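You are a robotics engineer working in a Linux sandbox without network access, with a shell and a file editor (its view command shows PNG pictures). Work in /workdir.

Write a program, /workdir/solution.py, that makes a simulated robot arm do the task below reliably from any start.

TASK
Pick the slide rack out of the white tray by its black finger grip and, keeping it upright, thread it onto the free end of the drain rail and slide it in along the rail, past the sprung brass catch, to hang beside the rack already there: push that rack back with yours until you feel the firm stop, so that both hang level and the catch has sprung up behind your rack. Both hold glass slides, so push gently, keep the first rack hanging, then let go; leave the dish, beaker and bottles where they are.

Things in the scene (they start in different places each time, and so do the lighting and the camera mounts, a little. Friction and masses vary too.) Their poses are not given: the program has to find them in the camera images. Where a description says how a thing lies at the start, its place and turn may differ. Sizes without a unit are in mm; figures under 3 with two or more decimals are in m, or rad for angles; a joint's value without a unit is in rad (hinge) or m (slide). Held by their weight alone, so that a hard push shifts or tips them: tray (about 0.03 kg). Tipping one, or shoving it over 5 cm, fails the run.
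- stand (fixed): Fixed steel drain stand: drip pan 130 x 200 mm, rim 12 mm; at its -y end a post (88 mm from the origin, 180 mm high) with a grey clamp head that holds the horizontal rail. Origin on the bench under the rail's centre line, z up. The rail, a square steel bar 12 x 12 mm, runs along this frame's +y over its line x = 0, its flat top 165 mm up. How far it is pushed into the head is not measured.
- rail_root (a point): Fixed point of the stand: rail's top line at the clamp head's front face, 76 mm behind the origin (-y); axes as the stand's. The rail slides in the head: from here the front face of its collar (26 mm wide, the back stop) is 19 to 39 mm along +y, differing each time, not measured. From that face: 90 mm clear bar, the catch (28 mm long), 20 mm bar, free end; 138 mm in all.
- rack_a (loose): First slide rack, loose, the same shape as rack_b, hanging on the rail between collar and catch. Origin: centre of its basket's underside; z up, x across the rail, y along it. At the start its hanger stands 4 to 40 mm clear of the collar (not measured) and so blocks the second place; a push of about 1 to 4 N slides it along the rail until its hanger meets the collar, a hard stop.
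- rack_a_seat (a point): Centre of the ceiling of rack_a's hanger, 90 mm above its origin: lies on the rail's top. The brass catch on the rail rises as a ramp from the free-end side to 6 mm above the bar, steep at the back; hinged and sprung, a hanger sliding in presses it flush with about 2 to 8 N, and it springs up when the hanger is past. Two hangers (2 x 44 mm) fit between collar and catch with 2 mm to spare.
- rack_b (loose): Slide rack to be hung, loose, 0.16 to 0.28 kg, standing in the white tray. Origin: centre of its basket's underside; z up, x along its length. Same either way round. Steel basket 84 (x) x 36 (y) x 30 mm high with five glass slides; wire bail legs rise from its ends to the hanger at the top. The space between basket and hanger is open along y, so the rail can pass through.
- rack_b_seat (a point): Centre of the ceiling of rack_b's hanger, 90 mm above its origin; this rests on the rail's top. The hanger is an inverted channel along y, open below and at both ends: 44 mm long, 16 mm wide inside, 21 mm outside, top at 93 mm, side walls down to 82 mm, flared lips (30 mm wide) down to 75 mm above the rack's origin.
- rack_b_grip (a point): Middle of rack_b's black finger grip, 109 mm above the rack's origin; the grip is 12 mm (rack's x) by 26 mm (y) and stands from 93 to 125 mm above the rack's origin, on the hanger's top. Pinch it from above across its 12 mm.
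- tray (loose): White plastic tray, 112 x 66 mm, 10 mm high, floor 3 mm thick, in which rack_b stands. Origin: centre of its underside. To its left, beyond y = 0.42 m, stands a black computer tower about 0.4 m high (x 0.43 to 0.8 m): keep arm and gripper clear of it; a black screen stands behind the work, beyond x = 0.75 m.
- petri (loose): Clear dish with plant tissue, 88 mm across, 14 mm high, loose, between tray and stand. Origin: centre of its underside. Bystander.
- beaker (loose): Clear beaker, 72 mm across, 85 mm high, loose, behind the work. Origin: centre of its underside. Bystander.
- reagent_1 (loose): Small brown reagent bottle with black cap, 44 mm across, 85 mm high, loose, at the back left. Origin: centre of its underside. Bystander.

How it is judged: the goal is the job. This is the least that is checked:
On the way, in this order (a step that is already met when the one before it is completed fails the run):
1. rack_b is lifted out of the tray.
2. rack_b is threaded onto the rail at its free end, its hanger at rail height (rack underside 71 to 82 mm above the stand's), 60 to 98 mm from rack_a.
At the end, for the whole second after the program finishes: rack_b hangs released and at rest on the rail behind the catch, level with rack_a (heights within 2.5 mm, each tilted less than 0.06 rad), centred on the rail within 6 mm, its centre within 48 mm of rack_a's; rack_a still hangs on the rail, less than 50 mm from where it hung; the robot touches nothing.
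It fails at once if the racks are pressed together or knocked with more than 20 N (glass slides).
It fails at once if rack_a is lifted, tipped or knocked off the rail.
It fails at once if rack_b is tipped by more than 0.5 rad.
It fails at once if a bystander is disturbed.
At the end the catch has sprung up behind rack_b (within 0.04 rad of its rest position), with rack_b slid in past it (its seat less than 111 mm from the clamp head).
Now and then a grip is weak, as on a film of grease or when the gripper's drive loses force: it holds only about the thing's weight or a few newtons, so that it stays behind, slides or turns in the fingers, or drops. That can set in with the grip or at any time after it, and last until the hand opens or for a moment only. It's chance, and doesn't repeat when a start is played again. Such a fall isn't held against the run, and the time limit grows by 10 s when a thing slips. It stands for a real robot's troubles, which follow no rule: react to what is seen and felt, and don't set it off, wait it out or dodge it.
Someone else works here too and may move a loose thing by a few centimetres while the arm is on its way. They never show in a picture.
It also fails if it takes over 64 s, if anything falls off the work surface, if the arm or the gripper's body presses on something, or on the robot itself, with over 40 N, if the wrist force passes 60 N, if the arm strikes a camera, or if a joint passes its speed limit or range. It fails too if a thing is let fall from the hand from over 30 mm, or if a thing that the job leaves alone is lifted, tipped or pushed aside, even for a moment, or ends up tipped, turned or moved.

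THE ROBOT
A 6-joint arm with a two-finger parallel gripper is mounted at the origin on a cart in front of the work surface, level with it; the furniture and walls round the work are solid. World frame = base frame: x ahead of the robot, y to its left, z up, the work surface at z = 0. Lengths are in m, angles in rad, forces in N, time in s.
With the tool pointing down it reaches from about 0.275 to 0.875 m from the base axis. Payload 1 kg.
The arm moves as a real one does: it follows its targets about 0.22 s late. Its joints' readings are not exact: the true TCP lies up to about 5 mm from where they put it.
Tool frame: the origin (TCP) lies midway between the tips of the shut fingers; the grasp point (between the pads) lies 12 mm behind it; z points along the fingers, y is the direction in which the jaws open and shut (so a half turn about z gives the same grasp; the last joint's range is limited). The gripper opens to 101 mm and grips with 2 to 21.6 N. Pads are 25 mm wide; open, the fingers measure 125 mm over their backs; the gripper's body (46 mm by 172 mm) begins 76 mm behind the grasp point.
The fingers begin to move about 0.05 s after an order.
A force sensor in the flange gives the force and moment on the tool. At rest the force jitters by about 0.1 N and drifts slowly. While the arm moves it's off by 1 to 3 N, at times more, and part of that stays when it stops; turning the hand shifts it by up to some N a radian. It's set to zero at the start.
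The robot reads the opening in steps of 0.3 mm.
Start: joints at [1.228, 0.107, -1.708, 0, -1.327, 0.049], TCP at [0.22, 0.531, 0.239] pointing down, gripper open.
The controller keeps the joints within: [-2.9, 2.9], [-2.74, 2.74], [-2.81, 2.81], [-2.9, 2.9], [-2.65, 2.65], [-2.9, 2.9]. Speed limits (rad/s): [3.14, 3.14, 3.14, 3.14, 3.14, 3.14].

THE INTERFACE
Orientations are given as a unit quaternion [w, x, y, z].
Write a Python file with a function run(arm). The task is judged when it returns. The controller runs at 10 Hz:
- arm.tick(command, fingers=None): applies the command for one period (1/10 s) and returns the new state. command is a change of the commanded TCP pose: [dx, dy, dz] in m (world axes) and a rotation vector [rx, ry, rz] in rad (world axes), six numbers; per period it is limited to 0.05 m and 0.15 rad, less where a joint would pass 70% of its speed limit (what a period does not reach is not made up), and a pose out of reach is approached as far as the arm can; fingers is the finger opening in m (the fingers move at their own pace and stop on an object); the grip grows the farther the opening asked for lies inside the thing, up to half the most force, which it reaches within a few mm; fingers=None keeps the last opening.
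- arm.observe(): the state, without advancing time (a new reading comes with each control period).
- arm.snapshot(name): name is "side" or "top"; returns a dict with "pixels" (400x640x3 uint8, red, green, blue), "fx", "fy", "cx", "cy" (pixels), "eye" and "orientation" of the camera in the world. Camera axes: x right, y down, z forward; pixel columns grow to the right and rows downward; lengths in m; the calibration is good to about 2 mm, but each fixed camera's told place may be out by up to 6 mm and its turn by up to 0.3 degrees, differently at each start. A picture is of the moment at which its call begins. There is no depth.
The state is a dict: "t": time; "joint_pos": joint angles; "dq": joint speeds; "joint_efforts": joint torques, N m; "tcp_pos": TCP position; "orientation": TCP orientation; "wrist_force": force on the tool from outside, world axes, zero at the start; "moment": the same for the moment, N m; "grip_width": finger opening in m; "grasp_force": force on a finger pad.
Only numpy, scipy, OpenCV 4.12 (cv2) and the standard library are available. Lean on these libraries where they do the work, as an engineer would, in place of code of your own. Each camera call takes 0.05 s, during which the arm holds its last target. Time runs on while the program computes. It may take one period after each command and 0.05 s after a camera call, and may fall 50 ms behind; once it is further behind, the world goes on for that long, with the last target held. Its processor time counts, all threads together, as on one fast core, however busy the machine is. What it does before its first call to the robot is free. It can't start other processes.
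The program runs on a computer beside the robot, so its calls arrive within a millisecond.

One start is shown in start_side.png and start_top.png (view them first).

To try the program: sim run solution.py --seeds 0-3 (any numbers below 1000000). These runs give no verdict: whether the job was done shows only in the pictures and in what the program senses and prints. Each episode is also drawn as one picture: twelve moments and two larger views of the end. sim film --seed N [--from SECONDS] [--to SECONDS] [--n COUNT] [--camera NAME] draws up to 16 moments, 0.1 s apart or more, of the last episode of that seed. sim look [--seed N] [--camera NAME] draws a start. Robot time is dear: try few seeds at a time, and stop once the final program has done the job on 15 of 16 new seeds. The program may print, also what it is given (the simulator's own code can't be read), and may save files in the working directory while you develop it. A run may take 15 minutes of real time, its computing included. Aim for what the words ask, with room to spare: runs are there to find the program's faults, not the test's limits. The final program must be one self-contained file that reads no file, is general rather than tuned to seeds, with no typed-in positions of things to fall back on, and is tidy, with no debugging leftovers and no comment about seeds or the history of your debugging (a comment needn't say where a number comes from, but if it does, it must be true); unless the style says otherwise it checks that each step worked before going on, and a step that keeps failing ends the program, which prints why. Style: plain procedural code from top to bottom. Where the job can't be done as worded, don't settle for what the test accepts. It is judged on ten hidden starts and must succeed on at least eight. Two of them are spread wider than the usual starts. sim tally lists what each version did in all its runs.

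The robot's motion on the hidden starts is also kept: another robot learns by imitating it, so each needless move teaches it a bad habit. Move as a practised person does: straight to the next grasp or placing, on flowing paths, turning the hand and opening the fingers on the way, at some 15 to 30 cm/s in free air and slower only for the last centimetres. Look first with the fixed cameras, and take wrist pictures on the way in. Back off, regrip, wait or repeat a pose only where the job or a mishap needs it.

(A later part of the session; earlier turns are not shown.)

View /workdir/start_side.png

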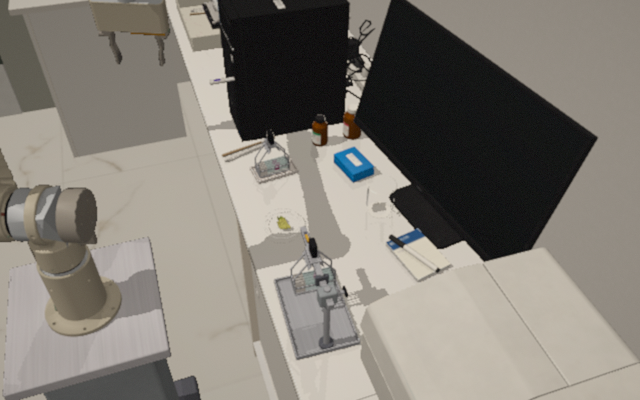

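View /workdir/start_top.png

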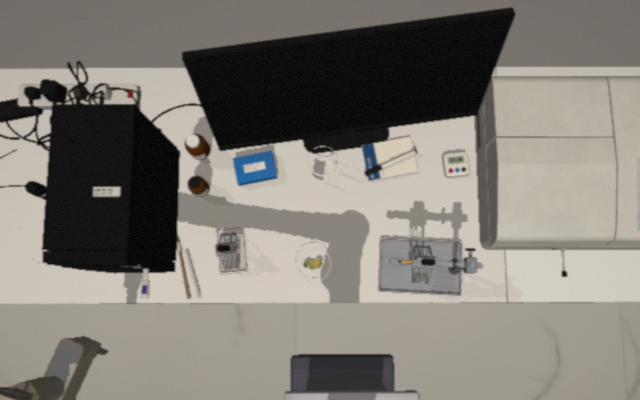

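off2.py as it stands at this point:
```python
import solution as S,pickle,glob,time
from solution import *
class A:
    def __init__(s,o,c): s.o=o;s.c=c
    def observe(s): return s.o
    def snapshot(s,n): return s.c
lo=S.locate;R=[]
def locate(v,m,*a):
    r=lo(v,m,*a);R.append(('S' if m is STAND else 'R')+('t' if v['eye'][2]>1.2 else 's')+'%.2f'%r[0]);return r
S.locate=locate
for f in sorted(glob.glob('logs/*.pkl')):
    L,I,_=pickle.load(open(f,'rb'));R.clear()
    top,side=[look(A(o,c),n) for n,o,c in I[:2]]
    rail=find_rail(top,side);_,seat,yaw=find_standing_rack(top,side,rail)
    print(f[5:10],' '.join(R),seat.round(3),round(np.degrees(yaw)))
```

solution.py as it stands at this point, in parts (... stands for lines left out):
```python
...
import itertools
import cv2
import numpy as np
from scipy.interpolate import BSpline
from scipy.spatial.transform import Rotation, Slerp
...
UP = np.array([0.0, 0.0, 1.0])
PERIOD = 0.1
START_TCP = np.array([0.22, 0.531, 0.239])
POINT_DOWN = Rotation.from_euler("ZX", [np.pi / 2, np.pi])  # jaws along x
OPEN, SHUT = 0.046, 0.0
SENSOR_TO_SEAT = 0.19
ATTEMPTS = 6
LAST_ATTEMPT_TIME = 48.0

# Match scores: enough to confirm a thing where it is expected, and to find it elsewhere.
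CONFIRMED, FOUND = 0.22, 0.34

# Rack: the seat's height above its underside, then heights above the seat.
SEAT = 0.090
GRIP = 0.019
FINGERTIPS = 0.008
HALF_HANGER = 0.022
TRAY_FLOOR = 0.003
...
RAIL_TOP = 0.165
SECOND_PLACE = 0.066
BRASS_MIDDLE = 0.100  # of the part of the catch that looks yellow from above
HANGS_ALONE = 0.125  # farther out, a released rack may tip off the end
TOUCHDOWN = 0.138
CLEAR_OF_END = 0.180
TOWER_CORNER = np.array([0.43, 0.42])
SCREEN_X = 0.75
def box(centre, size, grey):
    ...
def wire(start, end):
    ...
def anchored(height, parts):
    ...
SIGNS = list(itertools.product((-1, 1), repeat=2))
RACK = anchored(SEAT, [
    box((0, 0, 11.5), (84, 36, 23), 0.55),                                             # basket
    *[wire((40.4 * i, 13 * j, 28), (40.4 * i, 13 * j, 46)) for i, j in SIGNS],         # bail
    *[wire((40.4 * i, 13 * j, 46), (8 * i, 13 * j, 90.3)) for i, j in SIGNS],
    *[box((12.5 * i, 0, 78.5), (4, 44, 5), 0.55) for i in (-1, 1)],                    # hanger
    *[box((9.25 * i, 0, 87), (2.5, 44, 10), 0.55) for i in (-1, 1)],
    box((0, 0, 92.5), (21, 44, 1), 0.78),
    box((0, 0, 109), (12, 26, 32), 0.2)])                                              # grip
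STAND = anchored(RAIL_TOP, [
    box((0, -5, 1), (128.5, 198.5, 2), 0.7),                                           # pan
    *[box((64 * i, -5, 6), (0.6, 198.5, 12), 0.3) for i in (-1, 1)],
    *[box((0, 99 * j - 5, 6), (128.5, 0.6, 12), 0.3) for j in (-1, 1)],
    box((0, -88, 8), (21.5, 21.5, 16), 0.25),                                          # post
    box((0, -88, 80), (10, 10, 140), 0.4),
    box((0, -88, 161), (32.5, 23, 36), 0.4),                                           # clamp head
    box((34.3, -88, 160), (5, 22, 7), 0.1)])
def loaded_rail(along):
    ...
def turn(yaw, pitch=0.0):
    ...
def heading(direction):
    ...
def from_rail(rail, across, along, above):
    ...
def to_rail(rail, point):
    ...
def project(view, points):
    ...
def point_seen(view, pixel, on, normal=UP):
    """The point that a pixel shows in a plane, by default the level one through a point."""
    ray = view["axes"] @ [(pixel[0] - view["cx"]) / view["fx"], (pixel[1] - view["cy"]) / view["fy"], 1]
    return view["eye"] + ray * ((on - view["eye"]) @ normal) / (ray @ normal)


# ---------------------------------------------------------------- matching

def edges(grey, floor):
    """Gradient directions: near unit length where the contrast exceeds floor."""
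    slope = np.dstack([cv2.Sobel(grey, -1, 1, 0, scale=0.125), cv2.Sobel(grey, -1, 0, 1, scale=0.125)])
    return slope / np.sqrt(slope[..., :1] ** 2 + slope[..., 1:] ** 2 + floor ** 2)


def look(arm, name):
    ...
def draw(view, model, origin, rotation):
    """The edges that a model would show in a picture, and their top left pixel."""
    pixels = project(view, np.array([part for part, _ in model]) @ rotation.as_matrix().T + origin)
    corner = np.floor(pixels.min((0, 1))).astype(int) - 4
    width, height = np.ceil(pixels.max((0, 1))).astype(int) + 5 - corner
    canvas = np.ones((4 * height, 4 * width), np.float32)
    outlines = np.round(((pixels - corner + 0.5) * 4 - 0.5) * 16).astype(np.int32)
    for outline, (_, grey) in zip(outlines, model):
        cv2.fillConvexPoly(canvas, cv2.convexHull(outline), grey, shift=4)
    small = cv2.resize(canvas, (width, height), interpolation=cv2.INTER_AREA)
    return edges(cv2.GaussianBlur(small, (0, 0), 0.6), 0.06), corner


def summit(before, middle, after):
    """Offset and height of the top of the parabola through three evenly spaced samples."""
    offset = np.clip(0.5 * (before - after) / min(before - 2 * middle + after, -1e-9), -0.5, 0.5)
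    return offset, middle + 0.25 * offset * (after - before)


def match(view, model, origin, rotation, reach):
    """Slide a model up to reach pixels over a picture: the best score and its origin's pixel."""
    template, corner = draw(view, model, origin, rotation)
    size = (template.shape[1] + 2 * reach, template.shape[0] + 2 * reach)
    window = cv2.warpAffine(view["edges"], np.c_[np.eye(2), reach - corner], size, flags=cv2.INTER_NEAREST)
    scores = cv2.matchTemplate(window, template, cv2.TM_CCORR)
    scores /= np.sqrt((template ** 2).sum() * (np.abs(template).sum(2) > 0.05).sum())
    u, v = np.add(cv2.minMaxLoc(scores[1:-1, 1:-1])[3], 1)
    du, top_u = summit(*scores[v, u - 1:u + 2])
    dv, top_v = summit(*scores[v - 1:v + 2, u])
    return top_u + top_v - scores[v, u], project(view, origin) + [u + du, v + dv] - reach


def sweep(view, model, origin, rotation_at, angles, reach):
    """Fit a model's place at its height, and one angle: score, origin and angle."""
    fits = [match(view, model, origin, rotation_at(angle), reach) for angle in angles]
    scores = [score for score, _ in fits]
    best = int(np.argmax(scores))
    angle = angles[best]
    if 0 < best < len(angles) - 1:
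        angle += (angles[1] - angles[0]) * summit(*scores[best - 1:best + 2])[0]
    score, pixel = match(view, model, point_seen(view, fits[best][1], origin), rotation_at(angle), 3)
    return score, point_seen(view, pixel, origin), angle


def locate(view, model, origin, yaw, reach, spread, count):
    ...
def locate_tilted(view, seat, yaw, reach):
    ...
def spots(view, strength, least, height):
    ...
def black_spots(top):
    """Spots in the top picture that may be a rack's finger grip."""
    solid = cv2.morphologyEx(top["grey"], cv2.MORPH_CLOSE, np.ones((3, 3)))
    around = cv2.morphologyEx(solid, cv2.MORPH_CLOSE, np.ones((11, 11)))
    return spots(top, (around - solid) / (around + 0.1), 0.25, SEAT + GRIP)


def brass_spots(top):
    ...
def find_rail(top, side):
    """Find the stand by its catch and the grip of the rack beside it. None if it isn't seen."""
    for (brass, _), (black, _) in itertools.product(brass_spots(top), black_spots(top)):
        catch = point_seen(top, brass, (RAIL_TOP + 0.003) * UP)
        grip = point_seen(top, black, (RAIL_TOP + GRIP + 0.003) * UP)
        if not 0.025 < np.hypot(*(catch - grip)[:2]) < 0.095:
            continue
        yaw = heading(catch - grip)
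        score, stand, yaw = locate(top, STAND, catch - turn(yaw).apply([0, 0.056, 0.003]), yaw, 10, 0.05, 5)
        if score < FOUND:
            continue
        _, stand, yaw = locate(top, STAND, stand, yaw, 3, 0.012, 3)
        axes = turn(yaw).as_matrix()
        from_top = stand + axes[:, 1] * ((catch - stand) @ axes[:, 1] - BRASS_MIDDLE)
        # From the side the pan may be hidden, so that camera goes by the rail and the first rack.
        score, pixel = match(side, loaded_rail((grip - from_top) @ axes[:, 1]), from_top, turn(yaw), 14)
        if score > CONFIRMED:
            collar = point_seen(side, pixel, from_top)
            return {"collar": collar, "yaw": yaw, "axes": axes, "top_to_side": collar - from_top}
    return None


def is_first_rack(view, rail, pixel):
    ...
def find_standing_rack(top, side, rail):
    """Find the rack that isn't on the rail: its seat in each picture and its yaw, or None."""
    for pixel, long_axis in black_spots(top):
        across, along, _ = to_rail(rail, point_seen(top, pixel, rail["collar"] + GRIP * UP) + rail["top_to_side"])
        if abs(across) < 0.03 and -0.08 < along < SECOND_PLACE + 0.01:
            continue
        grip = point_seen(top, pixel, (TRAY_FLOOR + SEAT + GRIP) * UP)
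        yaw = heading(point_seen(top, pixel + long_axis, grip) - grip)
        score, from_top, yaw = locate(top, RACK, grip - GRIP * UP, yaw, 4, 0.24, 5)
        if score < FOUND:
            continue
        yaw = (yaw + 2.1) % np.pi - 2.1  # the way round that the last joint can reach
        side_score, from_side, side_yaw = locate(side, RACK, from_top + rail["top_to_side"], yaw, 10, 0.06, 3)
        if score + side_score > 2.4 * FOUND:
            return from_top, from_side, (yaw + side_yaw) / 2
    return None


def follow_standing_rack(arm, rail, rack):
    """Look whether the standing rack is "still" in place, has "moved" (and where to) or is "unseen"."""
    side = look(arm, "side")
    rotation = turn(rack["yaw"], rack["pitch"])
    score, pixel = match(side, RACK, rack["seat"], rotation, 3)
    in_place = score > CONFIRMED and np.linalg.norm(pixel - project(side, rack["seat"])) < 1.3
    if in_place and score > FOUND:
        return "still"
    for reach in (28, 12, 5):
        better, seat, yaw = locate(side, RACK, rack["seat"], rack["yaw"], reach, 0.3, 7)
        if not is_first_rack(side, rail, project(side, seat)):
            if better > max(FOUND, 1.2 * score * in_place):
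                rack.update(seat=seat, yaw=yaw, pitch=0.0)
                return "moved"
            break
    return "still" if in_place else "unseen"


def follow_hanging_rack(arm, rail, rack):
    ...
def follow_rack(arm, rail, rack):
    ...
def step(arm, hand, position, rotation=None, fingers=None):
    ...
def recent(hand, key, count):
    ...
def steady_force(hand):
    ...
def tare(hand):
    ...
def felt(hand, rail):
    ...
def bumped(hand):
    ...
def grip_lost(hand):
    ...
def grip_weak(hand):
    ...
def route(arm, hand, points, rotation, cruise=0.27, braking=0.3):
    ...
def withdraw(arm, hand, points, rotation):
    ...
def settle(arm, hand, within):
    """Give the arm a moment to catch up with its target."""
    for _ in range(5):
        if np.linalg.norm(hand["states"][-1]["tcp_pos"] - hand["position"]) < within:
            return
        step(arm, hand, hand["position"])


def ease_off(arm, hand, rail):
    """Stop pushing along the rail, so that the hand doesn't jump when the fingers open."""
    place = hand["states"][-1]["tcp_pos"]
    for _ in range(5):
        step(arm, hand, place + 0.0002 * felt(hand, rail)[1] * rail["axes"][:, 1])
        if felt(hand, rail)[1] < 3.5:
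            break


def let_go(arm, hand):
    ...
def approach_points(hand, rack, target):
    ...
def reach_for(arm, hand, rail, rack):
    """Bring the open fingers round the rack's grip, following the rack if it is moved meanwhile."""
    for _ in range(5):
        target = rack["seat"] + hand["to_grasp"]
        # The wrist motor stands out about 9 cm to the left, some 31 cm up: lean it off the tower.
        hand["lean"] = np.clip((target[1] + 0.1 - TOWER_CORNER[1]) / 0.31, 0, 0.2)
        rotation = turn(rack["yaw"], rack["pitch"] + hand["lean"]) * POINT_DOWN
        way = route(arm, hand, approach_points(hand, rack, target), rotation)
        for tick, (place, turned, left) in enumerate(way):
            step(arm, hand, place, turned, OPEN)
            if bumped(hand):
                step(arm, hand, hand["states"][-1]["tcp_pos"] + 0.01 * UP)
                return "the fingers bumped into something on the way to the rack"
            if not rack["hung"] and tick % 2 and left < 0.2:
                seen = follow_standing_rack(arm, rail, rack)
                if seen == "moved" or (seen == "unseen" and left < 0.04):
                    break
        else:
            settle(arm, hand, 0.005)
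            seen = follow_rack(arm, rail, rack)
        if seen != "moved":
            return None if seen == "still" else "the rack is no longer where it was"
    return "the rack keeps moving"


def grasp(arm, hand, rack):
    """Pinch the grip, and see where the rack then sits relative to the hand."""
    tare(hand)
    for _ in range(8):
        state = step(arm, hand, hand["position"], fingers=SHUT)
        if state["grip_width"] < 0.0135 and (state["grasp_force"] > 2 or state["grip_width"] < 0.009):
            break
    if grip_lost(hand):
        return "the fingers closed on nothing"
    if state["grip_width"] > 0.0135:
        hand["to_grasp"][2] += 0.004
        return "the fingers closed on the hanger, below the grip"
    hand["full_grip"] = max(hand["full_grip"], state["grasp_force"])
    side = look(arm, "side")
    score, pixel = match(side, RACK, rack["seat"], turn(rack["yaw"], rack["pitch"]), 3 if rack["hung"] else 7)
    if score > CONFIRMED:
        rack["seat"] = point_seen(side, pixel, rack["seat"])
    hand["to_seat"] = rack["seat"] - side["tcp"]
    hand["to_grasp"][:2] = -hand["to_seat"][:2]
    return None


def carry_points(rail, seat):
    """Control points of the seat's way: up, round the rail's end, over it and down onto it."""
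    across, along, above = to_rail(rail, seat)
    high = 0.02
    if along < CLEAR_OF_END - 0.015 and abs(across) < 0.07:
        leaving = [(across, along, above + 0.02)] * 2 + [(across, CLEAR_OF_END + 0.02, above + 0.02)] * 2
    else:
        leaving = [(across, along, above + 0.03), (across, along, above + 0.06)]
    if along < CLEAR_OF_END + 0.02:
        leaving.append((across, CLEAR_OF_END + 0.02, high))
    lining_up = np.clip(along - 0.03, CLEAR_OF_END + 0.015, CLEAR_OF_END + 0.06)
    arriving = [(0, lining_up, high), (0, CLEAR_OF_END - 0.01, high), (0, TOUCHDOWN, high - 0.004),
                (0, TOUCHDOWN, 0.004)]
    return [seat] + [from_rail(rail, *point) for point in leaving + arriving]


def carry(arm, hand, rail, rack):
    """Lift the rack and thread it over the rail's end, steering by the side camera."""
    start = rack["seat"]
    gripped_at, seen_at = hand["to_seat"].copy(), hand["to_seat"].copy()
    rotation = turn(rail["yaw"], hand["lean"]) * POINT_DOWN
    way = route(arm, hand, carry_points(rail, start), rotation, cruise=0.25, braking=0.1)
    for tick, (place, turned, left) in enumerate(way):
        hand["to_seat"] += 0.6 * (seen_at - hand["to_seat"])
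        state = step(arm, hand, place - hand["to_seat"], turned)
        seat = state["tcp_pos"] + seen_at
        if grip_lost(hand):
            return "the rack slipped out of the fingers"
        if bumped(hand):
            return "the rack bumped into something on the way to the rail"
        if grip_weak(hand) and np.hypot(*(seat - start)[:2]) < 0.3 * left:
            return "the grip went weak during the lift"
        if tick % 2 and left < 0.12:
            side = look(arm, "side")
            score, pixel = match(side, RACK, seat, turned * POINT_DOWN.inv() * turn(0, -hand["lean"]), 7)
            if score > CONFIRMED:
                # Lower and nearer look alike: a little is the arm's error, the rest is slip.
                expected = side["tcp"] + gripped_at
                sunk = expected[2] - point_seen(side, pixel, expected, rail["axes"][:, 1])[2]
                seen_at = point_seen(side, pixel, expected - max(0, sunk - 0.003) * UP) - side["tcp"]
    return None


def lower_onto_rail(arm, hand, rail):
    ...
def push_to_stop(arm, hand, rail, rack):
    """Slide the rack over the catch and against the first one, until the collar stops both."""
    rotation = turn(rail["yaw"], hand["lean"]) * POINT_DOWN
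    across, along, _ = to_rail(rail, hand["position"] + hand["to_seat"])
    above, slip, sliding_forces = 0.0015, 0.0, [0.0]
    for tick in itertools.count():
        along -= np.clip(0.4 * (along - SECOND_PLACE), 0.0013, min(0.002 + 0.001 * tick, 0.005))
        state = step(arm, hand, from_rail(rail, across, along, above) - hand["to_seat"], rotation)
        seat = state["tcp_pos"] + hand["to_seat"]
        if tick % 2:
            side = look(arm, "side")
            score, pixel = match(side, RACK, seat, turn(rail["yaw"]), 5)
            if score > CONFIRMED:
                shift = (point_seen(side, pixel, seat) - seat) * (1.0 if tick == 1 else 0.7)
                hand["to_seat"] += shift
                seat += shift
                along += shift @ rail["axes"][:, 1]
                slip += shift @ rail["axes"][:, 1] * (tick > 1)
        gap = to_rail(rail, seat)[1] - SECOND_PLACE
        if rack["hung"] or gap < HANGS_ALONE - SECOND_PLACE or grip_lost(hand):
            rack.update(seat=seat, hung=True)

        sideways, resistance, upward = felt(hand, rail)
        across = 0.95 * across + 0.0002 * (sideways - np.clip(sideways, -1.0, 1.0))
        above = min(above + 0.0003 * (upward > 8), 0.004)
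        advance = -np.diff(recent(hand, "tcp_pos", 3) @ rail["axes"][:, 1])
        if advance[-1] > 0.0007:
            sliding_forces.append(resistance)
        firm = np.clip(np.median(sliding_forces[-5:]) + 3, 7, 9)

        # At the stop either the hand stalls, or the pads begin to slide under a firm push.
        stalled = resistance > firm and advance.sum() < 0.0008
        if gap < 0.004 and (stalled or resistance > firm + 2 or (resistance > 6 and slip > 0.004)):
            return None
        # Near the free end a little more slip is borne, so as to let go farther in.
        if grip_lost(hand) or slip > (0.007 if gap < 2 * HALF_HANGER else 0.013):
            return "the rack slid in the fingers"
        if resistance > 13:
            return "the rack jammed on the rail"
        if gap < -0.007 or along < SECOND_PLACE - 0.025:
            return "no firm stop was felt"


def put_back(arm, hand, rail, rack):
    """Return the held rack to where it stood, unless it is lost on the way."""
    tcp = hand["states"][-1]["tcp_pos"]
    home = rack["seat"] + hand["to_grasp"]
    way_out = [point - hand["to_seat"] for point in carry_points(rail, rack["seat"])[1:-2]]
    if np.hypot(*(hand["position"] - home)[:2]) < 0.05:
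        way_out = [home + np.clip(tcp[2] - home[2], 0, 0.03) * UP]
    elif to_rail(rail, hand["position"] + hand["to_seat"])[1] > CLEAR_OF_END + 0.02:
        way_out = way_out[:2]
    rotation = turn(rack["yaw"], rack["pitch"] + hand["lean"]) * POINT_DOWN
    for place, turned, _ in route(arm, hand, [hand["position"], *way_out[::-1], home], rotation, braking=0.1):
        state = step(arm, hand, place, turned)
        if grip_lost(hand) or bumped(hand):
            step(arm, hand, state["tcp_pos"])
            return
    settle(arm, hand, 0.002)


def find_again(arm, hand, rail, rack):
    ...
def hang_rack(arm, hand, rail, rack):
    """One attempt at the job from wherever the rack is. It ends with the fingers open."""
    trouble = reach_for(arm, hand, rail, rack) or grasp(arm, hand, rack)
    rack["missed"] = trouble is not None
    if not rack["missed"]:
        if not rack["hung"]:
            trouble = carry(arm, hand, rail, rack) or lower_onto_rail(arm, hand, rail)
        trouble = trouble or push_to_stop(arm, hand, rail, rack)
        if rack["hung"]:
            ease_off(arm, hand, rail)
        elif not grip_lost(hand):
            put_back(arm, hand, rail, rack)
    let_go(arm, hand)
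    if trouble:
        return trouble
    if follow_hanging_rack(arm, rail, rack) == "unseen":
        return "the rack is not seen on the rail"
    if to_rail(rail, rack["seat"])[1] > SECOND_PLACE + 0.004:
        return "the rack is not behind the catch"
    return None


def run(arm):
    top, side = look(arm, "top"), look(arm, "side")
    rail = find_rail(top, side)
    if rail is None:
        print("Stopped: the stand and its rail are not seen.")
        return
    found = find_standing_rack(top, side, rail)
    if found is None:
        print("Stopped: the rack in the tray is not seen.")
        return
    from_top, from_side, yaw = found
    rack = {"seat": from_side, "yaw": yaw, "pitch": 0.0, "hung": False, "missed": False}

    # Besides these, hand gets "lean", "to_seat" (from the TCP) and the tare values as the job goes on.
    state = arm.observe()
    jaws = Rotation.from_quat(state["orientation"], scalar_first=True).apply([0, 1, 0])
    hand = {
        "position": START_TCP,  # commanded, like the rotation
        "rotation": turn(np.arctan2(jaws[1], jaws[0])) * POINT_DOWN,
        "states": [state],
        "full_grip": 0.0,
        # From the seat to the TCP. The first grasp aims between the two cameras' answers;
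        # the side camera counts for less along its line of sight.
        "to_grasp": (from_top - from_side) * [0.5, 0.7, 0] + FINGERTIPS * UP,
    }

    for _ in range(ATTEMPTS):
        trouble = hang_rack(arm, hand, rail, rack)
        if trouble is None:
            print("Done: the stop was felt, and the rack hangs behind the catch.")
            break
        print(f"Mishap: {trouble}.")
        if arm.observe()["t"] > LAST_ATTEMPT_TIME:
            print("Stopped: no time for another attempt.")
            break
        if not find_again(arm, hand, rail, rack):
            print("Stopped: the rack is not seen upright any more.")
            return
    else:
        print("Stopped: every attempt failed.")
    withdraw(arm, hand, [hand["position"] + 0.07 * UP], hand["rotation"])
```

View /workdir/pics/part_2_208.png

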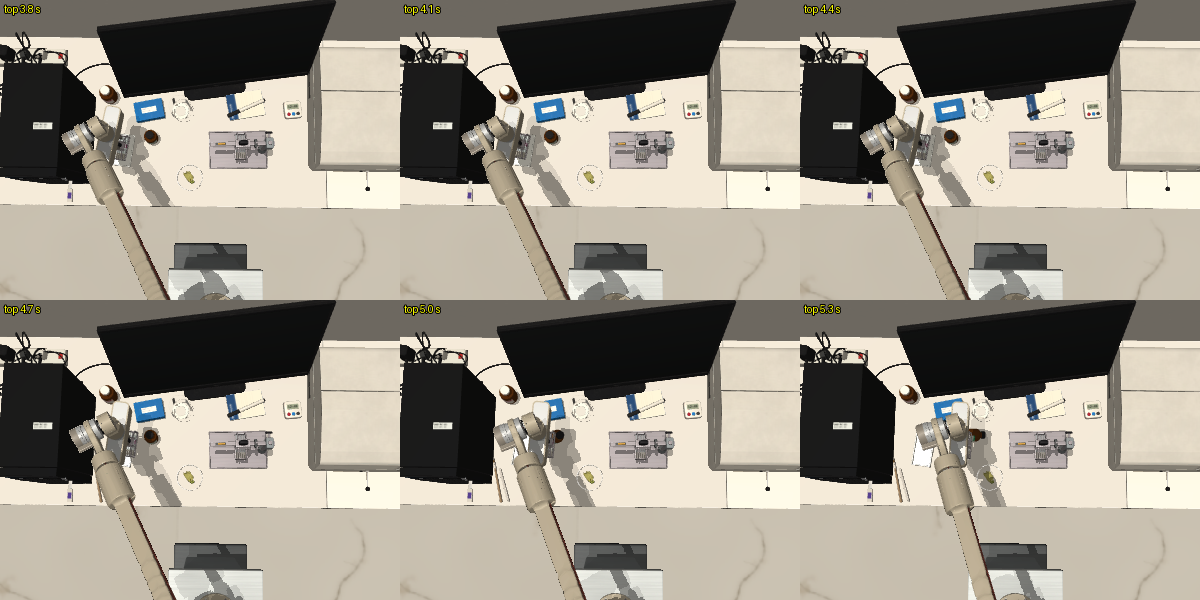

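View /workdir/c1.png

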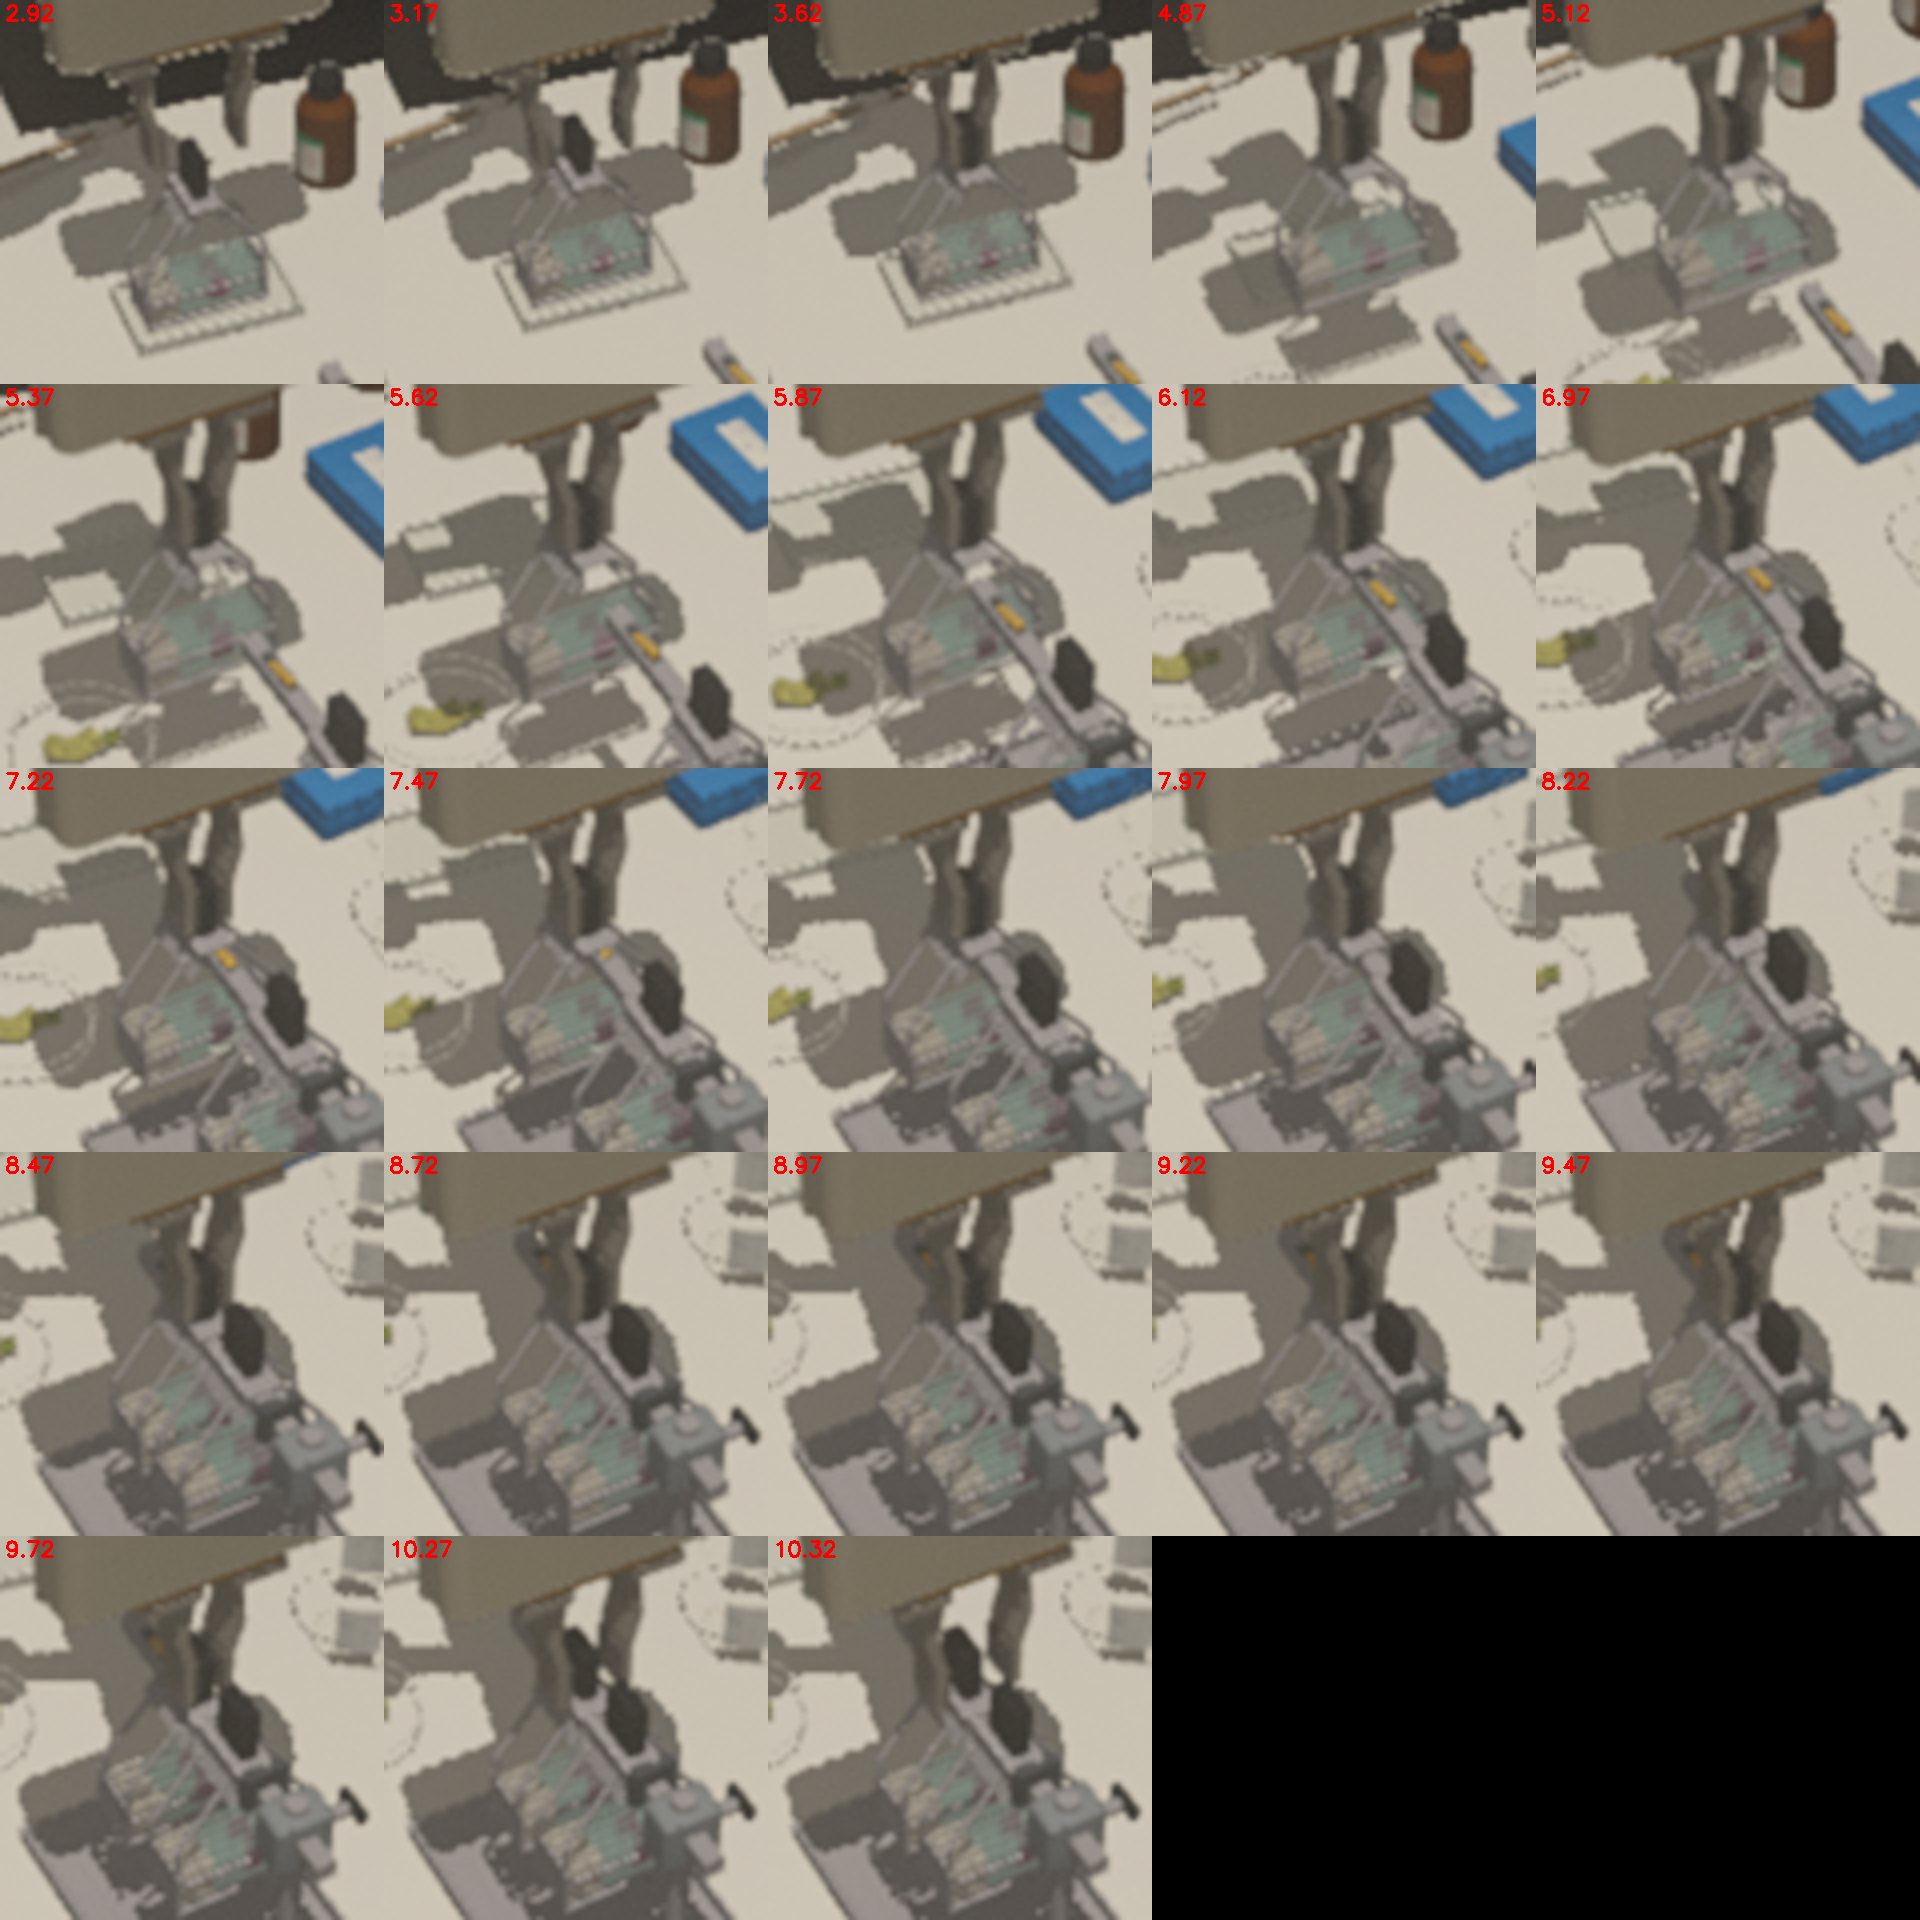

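```bash
cd /workdir; cat > off.py <<'E'
import solution as S,pickle,glob,cv2,numpy as np
from solution import *
np.set_printoptions(precision=2,suppress=True,linewidth=220)
class A:
    def __init__(s,o,c): s.o=o;s.c=c
    def observe(s): return s.o
    def snapshot(s,n): return s.c
def tens(v,k,eps):
    l=np.log(v['pixels'].astype(np.float32)+20)
    c=cv2.transform(l,np.float32([[.33,.34,.33],[0,-k,k],[k*.7,-k*.7,0]]))
    gx=cv2.Sobel(c,-1,1,0,scale=.125);gy=cv2.Sobel(c,-1,0,1,scale=.125)
    a,b,x=(gx*gx).sum(2),(gy*gy).sum(2),(gx*gy).sum(2)
    return np.dstack([a-b,2*x])/(a+b+np.float32(eps**2))[...,None]
def maps(v,T,p,y,reach):
    t,corner=draw(v,RACK,p,turn(y));size=(t.shape[1]+2*reach,t.shape[0]+2*reach)
    W=lambda E:cv2.warpAffine(E,np.c_[np.eye(2),reach-corner],size,flags=cv2.INTER_NEAREST)
    t2=np.dstack([t[...,0]**2-t[...,1]**2,2*t[...,0]*t[...,1]])/(np.linalg.norm(t,axis=2,keepdims=True)+1e-6)
    n=np.sqrt((t**2).sum()*(np.abs(t).sum(2)>.05).sum())
    return cv2.matchTemplate(W(v['edges']),t,cv2.TM_CCORR)/n,cv2.matchTemplate(W(T),t2,cv2.TM_CCORR)/n
D=[]
for f in sorted(glob.glob('logs/*.pkl')):
    if f[5:10] not in('56254','76923','85223','71214','63239','94928','84160','59089'): continue
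    L,I,rail=pickle.load(open(f,'rb'))
    V=[(o,look(A(o,c),n)) for n,o,c in I];top,side=V[0][1],V[1][1]
    rail=find_rail(top,side);_,seat,yaw=find_standing_rack(top,side,rail)
    g=[i for i,(o,c) in enumerate(V) if o['grip_width']<.013];h='H' if '56254' in f else ''
    for o,v in V[2:g[0]][-3:]: D.append((h+'stand',v,seat,yaw,28))
    def fit(v,p,y,r):
        a,b=maps(v,tens(v,2,.03),p,y,r);d=np.array(cv2.minMaxLoc(a*.5+b)[3])-r;return point_seen(v,project(v,p)+d,p)
    ts=fit(V[g[0]][1],seat,yaw,7)-V[g[0]][0]['tcp_pos']
    for i in g[1:]:
        o,v=V[i];p=fit(v,o['tcp_pos']+ts,rail['yaw'],3);ts=p-o['tcp_pos']
        if h: print((ts@rail['axes']*1e3)[:2].round(),end='')
        D.append((h+('carry' if to_rail(rail,p)[1]>.135 else 'rail'),v,p,rail['yaw'],7 if to_rail(rail,p)[1]>.135 else 5))
print()
for k,eps in((0,.03),(2,.03),(4,.04),(4,.07),(2,.015)):
    M=[maps(v,tens(v,k,eps),p,y,r) for _,v,p,y,r in D]
    for a in((1,) if k==0 else ())+(.5,.3,0):
        R={}
        for (kk,v,p,y,r),(m1,m2) in zip(D,M):
            m=a*m1+(1-a)*m2;s=m[r-1:r+2,r-1:r+2].max();m[r-2:r+3,r-2:r+3]=-1;R.setdefault(kk,[]).append((s,m.max(),s/m.max()))
        print(k,eps,a,' | '.join('%s %.2f %.2f r%.2f'%(k,np.min(x,0)[0],np.max(x,0)[1],np.min(x,0)[2]) for k,x in R.items()))
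E
python3 off.py
```

```text
[-2. -5.][-2. -5.][-2. -5.][-0. -2.][-2. -5.][-2. -5.][-2. -5.][ 0. -6.][ 4. -4.][ 2. -7.][ 2. -7.][ 4. -4.][ 2. -3.][ 5. -5.][ 7. -3.][11.  5.][11.  5.][5. 8.]
0 0.03 1 Hstand 0.27 0.25 r1.19 | Hcarry 0.12 0.24 r0.70 | Hrail 0.09 0.18 r0.56 | stand 0.46 0.30 r2.10 | carry 0.34 0.36 r1.39 | rail 0.30 0.31 r1.40
0 0.03 0.5 Hstand 0.31 0.22 r1.64 | Hcarry 0.14 0.19 r0.95 | Hrail 0.10 0.14 r0.92 | stand 0.41 0.30 r1.88 | carry 0.31 0.33 r1.33 | rail 0.25 0.28 r1.36
0 0.03 0.3 Hstand 0.32 0.23 r1.45 | Hcarry 0.16 0.18 r1.14 | Hrail 0.10 0.15 r0.94 | stand 0.40 0.31 r1.71 | carry 0.30 0.32 r1.33 | rail 0.23 0.26 r1.29
0 0.03 0 Hstand 0.34 0.31 r1.12 | Hcarry 0.22 0.19 r1.27 | Hrail 0.09 0.18 r0.76 | stand 0.37 0.32 r1.46 | carry 0.28 0.33 r1.35 | rail 0.20 0.27 r0.99
2 0.03 0.5 Hstand 0.34 0.22 r1.67 | Hcarry 0.15 0.21 r0.98 | Hrail 0.11 0.15 r0.95 | stand 0.44 0.30 r1.91 | carry 0.32 0.33 r1.36 | rail 0.25 0.27 r1.36
2 0.03 0.3 Hstand 0.36 0.24 r1.52 | Hcarry 0.19 0.20 r1.21 | Hrail 0.12 0.17 r1.03 | stand 0.43 0.31 r1.76 | carry 0.31 0.32 r1.39 | rail 0.23 0.27 r1.33
2 0.03 0 Hstand 0.40 0.33 r1.22 | Hcarry 0.26 0.22 r1.35 | Hrail 0.11 0.22 r0.86 | stand 0.42 0.32 r1.54 | carry 0.30 0.34 r1.42 | rail 0.20 0.27 r1.00
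4 0.04 0.5 Hstand 0.35 0.21 r1.70 | Hcarry 0.16 0.21 r1.00 | Hrail 0.11 0.15 r0.98 | stand 0.44 0.30 r1.91 | carry 0.32 0.32 r1.38 | rail 0.24 0.27 r1.38
4 0.04 0.3 Hstand 0.38 0.24 r1.60 | Hcarry 0.20 0.20 r1.23 | Hrail 0.12 0.17 r0.98 | stand 0.44 0.30 r1.79 | carry 0.31 0.31 r1.41 | rail 0.22 0.26 r1.36
4 0.04 0 Hstand 0.41 0.32 r1.29 | Hcarry 0.26 0.23 r1.39 | Hrail 0.12 0.22 r0.94 | stand 0.43 0.30 r1.56 | carry 0.29 0.31 r1.42 | rail 0.18 0.25 r0.97
4 0.07 0.5 Hstand 0.30 0.20 r1.65 | Hcarry 0.12 0.18 r0.90 | Hrail 0.10 0.13 r0.94 | stand 0.41 0.27 r1.92 | carry 0.29 0.29 r1.37 | rail 0.23 0.25 r1.39
4 0.07 0.3 Hstand 0.31 0.19 r1.68 | Hcarry 0.14 0.16 r1.14 | Hrail 0.10 0.14 r0.98 | stand 0.39 0.27 r1.81 | carry 0.27 0.28 r1.41 | rail 0.20 0.23 r1.38
4 0.07 0 Hstand 0.33 0.25 r1.29 | Hcarry 0.19 0.17 r1.37 | Hrail 0.08 0.16 r0.82 | stand 0.35 0.25 r1.55 | carry 0.24 0.26 r1.44 | rail 0.15 0.21 r0.97
2 0.015 0.5 Hstand 0.37 0.23 r1.69 | Hcarry 0.18 0.23 r1.04 | Hrail 0.12 0.17 r0.96 | stand 0.46 0.32 r1.89 | carry 0.34 0.35 r1.37 | rail 0.26 0.28 r1.36
2 0.015 0.3 Hstand 0.40 0.28 r1.50 | Hcarry 0.23 0.23 r1.25 | Hrail 0.13 0.20 r1.00 | stand 0.47 0.33 r1.75 | carry 0.33 0.35 r1.40 | rail 0.24 0.28 r1.32
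2 0.015 0 Hstand 0.46 0.38 r1.23 | Hcarry 0.31 0.26 r1.35 | Hrail 0.14 0.27 r0.95 | stand 0.47 0.35 r1.56 | carry 0.33 0.40 r1.39 | rail 0.22 0.29 r1.01
```

```bash
cd /workdir; cp solution.py sol_prev.py; python3 - <<'E'
s=open('solution.py').read()
def rep(a,b):
    global s
    assert s.count(a)==1,a
    s=s.replace(a,b)
def between(a,b,new):
    global s
    i=s.index(a);j=s.index(b,i);s=s[:i]+new+s[j:]
rep("CONFIRMED, FOUND = 0.22, 0.34","CONFIRMED, FOUND = 0.21, 0.36")
between("def edges(","def draw(",'''def slopes(image):
    return cv2.Sobel(image, -1, 1, 0, scale=0.125), cv2.Sobel(image, -1, 0, 1, scale=0.125)


def directions(grey, floor):
    """Gradient directions: near unit length where the contrast exceeds floor."""
    dx, dy = slopes(grey)
    length = np.sqrt(dx ** 2 + dy ** 2 + floor ** 2)
    return dx / length, dy / length


def alignments(pixels):
    """Colour edges as doubled angles, which are the same whichever side is the darker."""
    mix = np.array([[0.33, 0.34, 0.33], [0, -2, 2], [1.4, -1.4, 0]])  # brightness and two tints
    dx, dy = slopes(cv2.transform(cv2.LUT(pixels, np.log(np.arange(256, dtype=np.float32) + 20)), mix))
    xx, yy, xy = (cv2.transform(product, np.ones((1, 3))) for product in (dx * dx, dy * dy, dx * dy))
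    total = xx + yy + 0.02 ** 2
    return (xx - yy) / total, 2 * xy / total


def look(arm, name):
    """Take a picture, and add what the searches need."""
    tcp = arm.observe()["tcp_pos"]
    view = dict(arm.snapshot(name), tcp=tcp)
    view["axes"] = Rotation.from_quat(view["orientation"], scalar_first=True).as_matrix()
    red = view["pixels"][..., 0].astype(np.float32)
    red /= np.percentile(red[::8, ::8], 90)
    # Steel is darker than the bench, but may be lighter than the arm's shadow on it.
    view["edges"] = cv2.merge([*directions(red, 0.03), *alignments(view["pixels"])])
    return view


''')
rep('''    return edges(cv2.GaussianBlur(small, (0, 0), 0.6), 0.06), corner
''','''    x, y = directions(cv2.GaussianBlur(small, (0, 0), 0.6), 0.06)
    length = np.hypot(x, y) + 1e-6
    template = cv2.merge([0.45 * x, 0.45 * y, 0.55 * (x * x - y * y) / length, 1.1 * x * y / length])
    return template / np.float32(np.sqrt((length ** 2).sum() * (length > 0.04).sum())), corner
''')
rep('"""The edges that a model would show in a picture, and their top left pixel."""','"""A template of the edges that a model would show in a picture, and its top left pixel."""')
between("def match(","def sweep(",'''def match(view, model, origin, rotation, reach):
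    """Slide a model up to reach pixels over a picture: best score, its origin's pixel, next best score."""
    template, corner = draw(view, model, origin, rotation)
    size = (template.shape[1] + 2 * reach, template.shape[0] + 2 * reach)
    window = cv2.warpAffine(view["edges"], np.c_[np.eye(2), reach - corner], size, flags=cv2.INTER_NEAREST)
    scores = cv2.matchTemplate(window, template, cv2.TM_CCORR)
    u, v = np.add(cv2.minMaxLoc(scores[1:-1, 1:-1])[3], 1)
    du, top_u = summit(*scores[v, u - 1:u + 2])
    dv, top_v = summit(*scores[v - 1:v + 2, u])
    best = top_u + top_v - scores[v, u]
    scores[max(v - 2, 0):v + 3, max(u - 2, 0):u + 3] = 0
    return best, project(view, origin) + [u + du, v + dv] - reach, scores.max()


def sight(view, seat, rotation, reach):
    """The pixel of a rack's seat near where it is expected, or None if there is no clear answer."""
    best, pixel, next_best = match(view, RACK, seat, rotation, reach)
    return pixel if best > max(CONFIRMED, 1.2 * next_best) else None


''')
rep("scores = [score for score, _ in fits]","scores = [fit[0] for fit in fits]")
rep("score, pixel = match(view, model, point_seen","score, pixel, _ = match(view, model, point_seen")
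rep('''    solid = cv2.morphologyEx(top["grey"], cv2.MORPH_CLOSE, np.ones((3, 3)))
''','''    bright = top["pixels"].max(axis=2).astype(np.float32)
    solid = cv2.morphologyEx(bright, cv2.MORPH_CLOSE, np.ones((3, 3)))
''')
rep("(around + 0.1), 0.25","(around + 18), 0.25")
rep("score, pixel = match(side, loaded_rail","score, pixel, _ = match(side, loaded_rail")
rep('score, pixel = match(side, RACK, rack["seat"], rotation, 3)','score, pixel, _ = match(side, RACK, rack["seat"], rotation, 3)')
rep('''    score, pixel = match(side, RACK, rack["seat"], turn(rack["yaw"], rack["pitch"]), 3 if rack["hung"] else 7)
    if score > CONFIRMED:''','''    pixel = sight(side, rack["seat"], turn(rack["yaw"], rack["pitch"]), 3 if rack["hung"] else 7)
    if pixel is not None:''')
between('            score, pixel = match(side, RACK, seat, turned *',"    return None\n\n\ndef lower",'''            pixel = sight(side, seat, turned * POINT_DOWN.inv() * turn(0, -hand["lean"]), 7)
            if pixel is None:
                continue
            # Lower and nearer look alike: a little is the arm's error, the rest is slip.
            expected = side["tcp"] + gripped_at
            sunk = expected[2] - point_seen(side, pixel, expected, rail["axes"][:, 1])[2]
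            if sunk > -0.006:
                seen_at = point_seen(side, pixel, expected - max(0, sunk - 0.003) * UP) - side["tcp"]
''')
rep('''            score, pixel = match(side, RACK, seat, turn(rail["yaw"]), 5)
            if score > CONFIRMED:''','''            pixel = sight(side, seat, turn(rail["yaw"]), 5)
            if pixel is not None:''')
rep('''                if seen == "moved" or (seen == "unseen" and left < 0.04):''','''                if seen == "moved" or (seen == "unseen" and left < 0.04 and not trust):''')
rep('''            return None if seen == "still" else "the rack is no longer where it was"''','''            return None if seen == "still" or trust else "the rack is no longer where it was"''')
rep('''    for _ in range(5):
        target =''','''    trust = rack["hung"] or rack["missed"]  # just found again: if it fades now, that is the hand's shadow
    for _ in range(5):
        target =''')
between("    high = 0.02\n","    return [seat] +",'''    over_bottles, over_rail = 0.04, 0.02
    in_front = CLEAR_OF_END + 0.02
    if along < CLEAR_OF_END - 0.015 and abs(across) < 0.07:  # it has fallen under the rail
        leaving = [(across, along, above + 0.02)] * 2 + [(across, in_front, above + 0.02)] * 2
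    else:
        leaving = [(across, along, height) for height in (above + 0.05, over_rail, over_bottles + 0.005)]
    if along < in_front:
        leaving.append((across, in_front, over_bottles))
    lining_up = np.clip(along - 0.03, CLEAR_OF_END + 0.015, CLEAR_OF_END + 0.06)
    arriving = [(0, lining_up, over_bottles), (0, CLEAR_OF_END - 0.01, over_rail + 0.003),
                (0, TOUCHDOWN, over_rail - 0.003), (0, TOUCHDOWN, 0.004)]
''')
rep("way_out = way_out[:2]","way_out = way_out[:3]")
between('    if follow_hanging_rack(arm, rail, rack) == "unseen":\n        return "the rack is not seen on',"\n\ndef run",'''    withdraw(arm, hand, [hand["position"] + 0.07 * UP], hand["rotation"])
    if follow_hanging_rack(arm, rail, rack) == "unseen":
        print("The camera can't make the rack out, so only the felt stop says that it is in place.")
    elif to_rail(rail, rack["seat"])[1] > SECOND_PLACE + 0.005:
        return "the rack is not behind the catch"
    return None
''')
between("    for _ in range(ATTEMPTS):","\n@@" if 0 else '    withdraw(arm, hand, [hand["position"] + 0.07 * UP], hand["rotation"])\n'*0+'        print("Stopped: every attempt failed.")','''    for attempt in range(1, ATTEMPTS + 1):
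        trouble = hang_rack(arm, hand, rail, rack)
        if trouble is None:
            print("Done: the stop was felt, and the rack hangs behind the catch.")
            return
        if attempt == ATTEMPTS or arm.observe()["t"] > LAST_ATTEMPT_TIME:
            print(f"Stopped after {attempt} attempts: {trouble}.")
            withdraw(arm, hand, [hand["position"] + 0.07 * UP], hand["rotation"])
            return
        print(f"Mishap: {trouble}.")
        if not find_again(arm, hand, rail, rack):
            print("Stopped: the rack is not seen upright any more.")
            return
''')
s=s[:s.index('        print("Stopped: every attempt failed.")')]
open('solution.py','w').write(s)
E
tail -22 solution.py; cat > off2.py <<'E'
import solution as S,sol_prev as P,pickle,glob,time
from solution import *
np.set_printoptions(precision=1,suppress=True,linewidth=200)
class A:
    def __init__(s,o,c): s.o=o;s.c=c
    def observe(s): return s.o
    def snapshot(s,n): return s.c
lo=S.locate;R=[]
def locate(v,m,*a):
    r=lo(v,m,*a);R.append(('S' if m is STAND else 'R')+('t' if v['eye'][2]>1.2 else 's')+'%.2f'%r[0]);return r
S.locate=locate
for f in sorted(glob.glob('logs/*.pkl')):
    L,I,_=pickle.load(open(f,'rb'));R.clear();t=time.process_time()
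    top,side=[look(A(o,c),n) for n,o,c in I[:2]];t1=time.process_time()
    rail=find_rail(top,side);_,seat,yaw=find_standing_rack(top,side,rail);t2=time.process_time()
    tp,sp=[P.look(A(o,c),n) for n,o,c in I[:2]];b=P.find_rail(tp,sp);_,s2,y2=P.find_standing_rack(tp,sp,b)
    fin=locate_tilted(look(A(*I[-2][1:]),''),from_rail(rail,0,.066,0),rail['yaw'],5)
    print(f[5:10],'%.2f %.2f'%(t1-t,t2-t1),to_rail(b,rail['collar'])[:2]*1e3,(seat-s2)[:2]*1e3,'%.2f %.1f'%(np.degrees(rail['yaw']-b['yaw']),np.degrees(yaw-y2)),'fin',to_rail(rail,fin[1])[:2]*1e3,'%.2f'%fin[0],' '.join(R))
E
python3 off2.py
```

```text
        "position": START_TCP,  # commanded, like the rotation
        "rotation": turn(np.arctan2(jaws[1], jaws[0])) * POINT_DOWN,
        "states": [state],
        "full_grip": 0.0,
        # From the seat to the TCP. The first grasp aims between the two cameras' answers;
        # the side camera counts for less along its line of sight.
        "to_grasp": (from_top - from_side) * [0.5, 0.7, 0] + FINGERTIPS * UP,
    }

    for attempt in range(1, ATTEMPTS + 1):
        trouble = hang_rack(arm, hand, rail, rack)
        if trouble is None:
            print("Done: the stop was felt, and the rack hangs behind the catch.")
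            return
        if attempt == ATTEMPTS or arm.observe()["t"] > LAST_ATTEMPT_TIME:
            print(f"Stopped after {attempt} attempts: {trouble}.")
            withdraw(arm, hand, [hand["position"] + 0.07 * UP], hand["rotation"])
            return
        print(f"Mishap: {trouble}.")
        if not find_again(arm, hand, rail, rack):
            print("Stopped: the rack is not seen upright any more.")
            return
13757 0.06 0.43 [0.  0.3] [-0.2 -0.3] 0.02 0.0 fin [-1.7 66.3] 0.31 St0.62 St0.63 Rt0.09 Rt0.10 Rt0.12 Rt0.62 Rs0.64
25195 0.03 0.26 [ 0.  -0.4] [ 0.3 -0.2] -0.03 -0.8 fin [-1.6 64.2] 0.45 St0.64 St0.65 Rt0.55 Rs0.63
35209 0.02 0.34 [ 0.  -0.4] [-0.3 -0.5] 0.04 0.1 fin [-1.  65.1] 0.38 St0.64 St0.65 Rt0.07 Rt0.68 Rs0.64
40881 0.02 0.44 [-0.3 -0.5] [-0.1 -0.5] -0.02 0.2 fin [-0.9 64.2] 0.35 St0.11 St0.68 St0.68 Rt0.08 Rt0.09 Rt0.67 Rs0.69
41159 0.02 0.36 [ 0.1 -0.2] [-0.3 -0.9] 0.01 -0.1 fin [-1.2 64.7] 0.43 St0.65 St0.65 Rt0.11 Rt0.67 Rs0.52
44788 0.02 0.42 [-0.1  0.1] [0.1 0. ] 0.04 0.3 fin [-0.4 64.4] 0.37 St0.69 St0.69 Rt0.09 Rt0.09 Rt0.14 Rt0.68 Rs0.58
47377 0.02 0.31 [-0.1  0.1] [-0.1  0.2] -0.01 0.0 fin [-1.7 63.4] 0.41 St0.62 St0.62 Rt0.51 Rs0.65
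56210 0.02 0.51 [-0.1  0.2] [-0.3 -0.8] -0.04 0.0 fin [-1.6 65.5] 0.32 St0.63 St0.63 Rt0.09 Rt0.10 Rt0.62 Rs0.67
56254 0.03 0.51 [-0.1 -0.2] [-0.3 -0.6] 0.02 -0.1 fin [-2.1 66.1] 0.32 St0.62 St0.64 Rt0.09 Rt0.13 Rt0.07 Rt0.09 Rt0.09 Rt0.19 Rt0.59 Rs0.67
59089 0.02 0.27 [-0.   0.1] [ 0.1 -0.5] -0.05 -0.3 fin [-1.  63.8] 0.37 St0.58 St0.58 Rt0.60 Rs0.55
63239 0.02 0.53 [-0.1 -0.1] [-0.2 -0.8] -0.06 -0.3 fin [-1.7 63. ] 0.35 St0.04 St0.65 St0.65 Rt0.08 Rt0.19 Rt0.18 Rt0.60 Rs0.59
71214 0.02 0.42 [-0.4 -0.6] [-0.3 -0.6] -0.02 0.5 fin [ 0.  64.7] 0.31 St0.66 St0.66 Rt0.60 Rs0.62
72334 0.02 0.42 [0.1 0.2] [-0.4 -0.7] -0.01 -0.0 fin [-2.1 66.6] 0.35 St0.62 St0.62 Rt0.08 Rt0.08 Rt0.17 Rt0.58 Rs0.67
76923 0.02 0.28 [-0.6  1.1] [-0.1 -0.4] -0.76 0.3 fin [-0.5 64.8] 0.37 St0.51 St0.50 Rt0.63 Rs0.60
84160 0.02 0.29 [-0.1 -1.4] [-0.2 -0.8] -0.01 -0.3 fin [-2. 65.] 0.38 St0.60 St0.60 Rt0.08 Rt0.71 Rs0.69
85223 0.02 0.27 [-0.3 -0.4] [-0.  -0.3] -0.01 0.4 fin [-0.8 63.5] 0.32 St0.65 St0.66 Rt0.58 Rs0.70
86823 0.02 0.34 [-0.2 -0.3] [-0.1 -0.6] -0.03 -0.2 fin [ 0.2 51.4] 0.48 St0.60 St0.60 Rt0.07 Rt0.09 Rt0.60 Rs0.63
87277 0.02 0.33 [-0.1 -0.4] [-0.1 -0.2] -0.03 2.1 fin [-1.4 66.3] 0.37 St0.67 St0.67 Rt0.13 Rt0.62 Rs0.56
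94928 0.02 0.34 [ 0.2 -0.2] [0.2 0. ] 0.04 0.1 fin [-0.8 66.3] 0.35 St0.64 St0.64 Rt0.15 Rt0.49 Rs0.60
```

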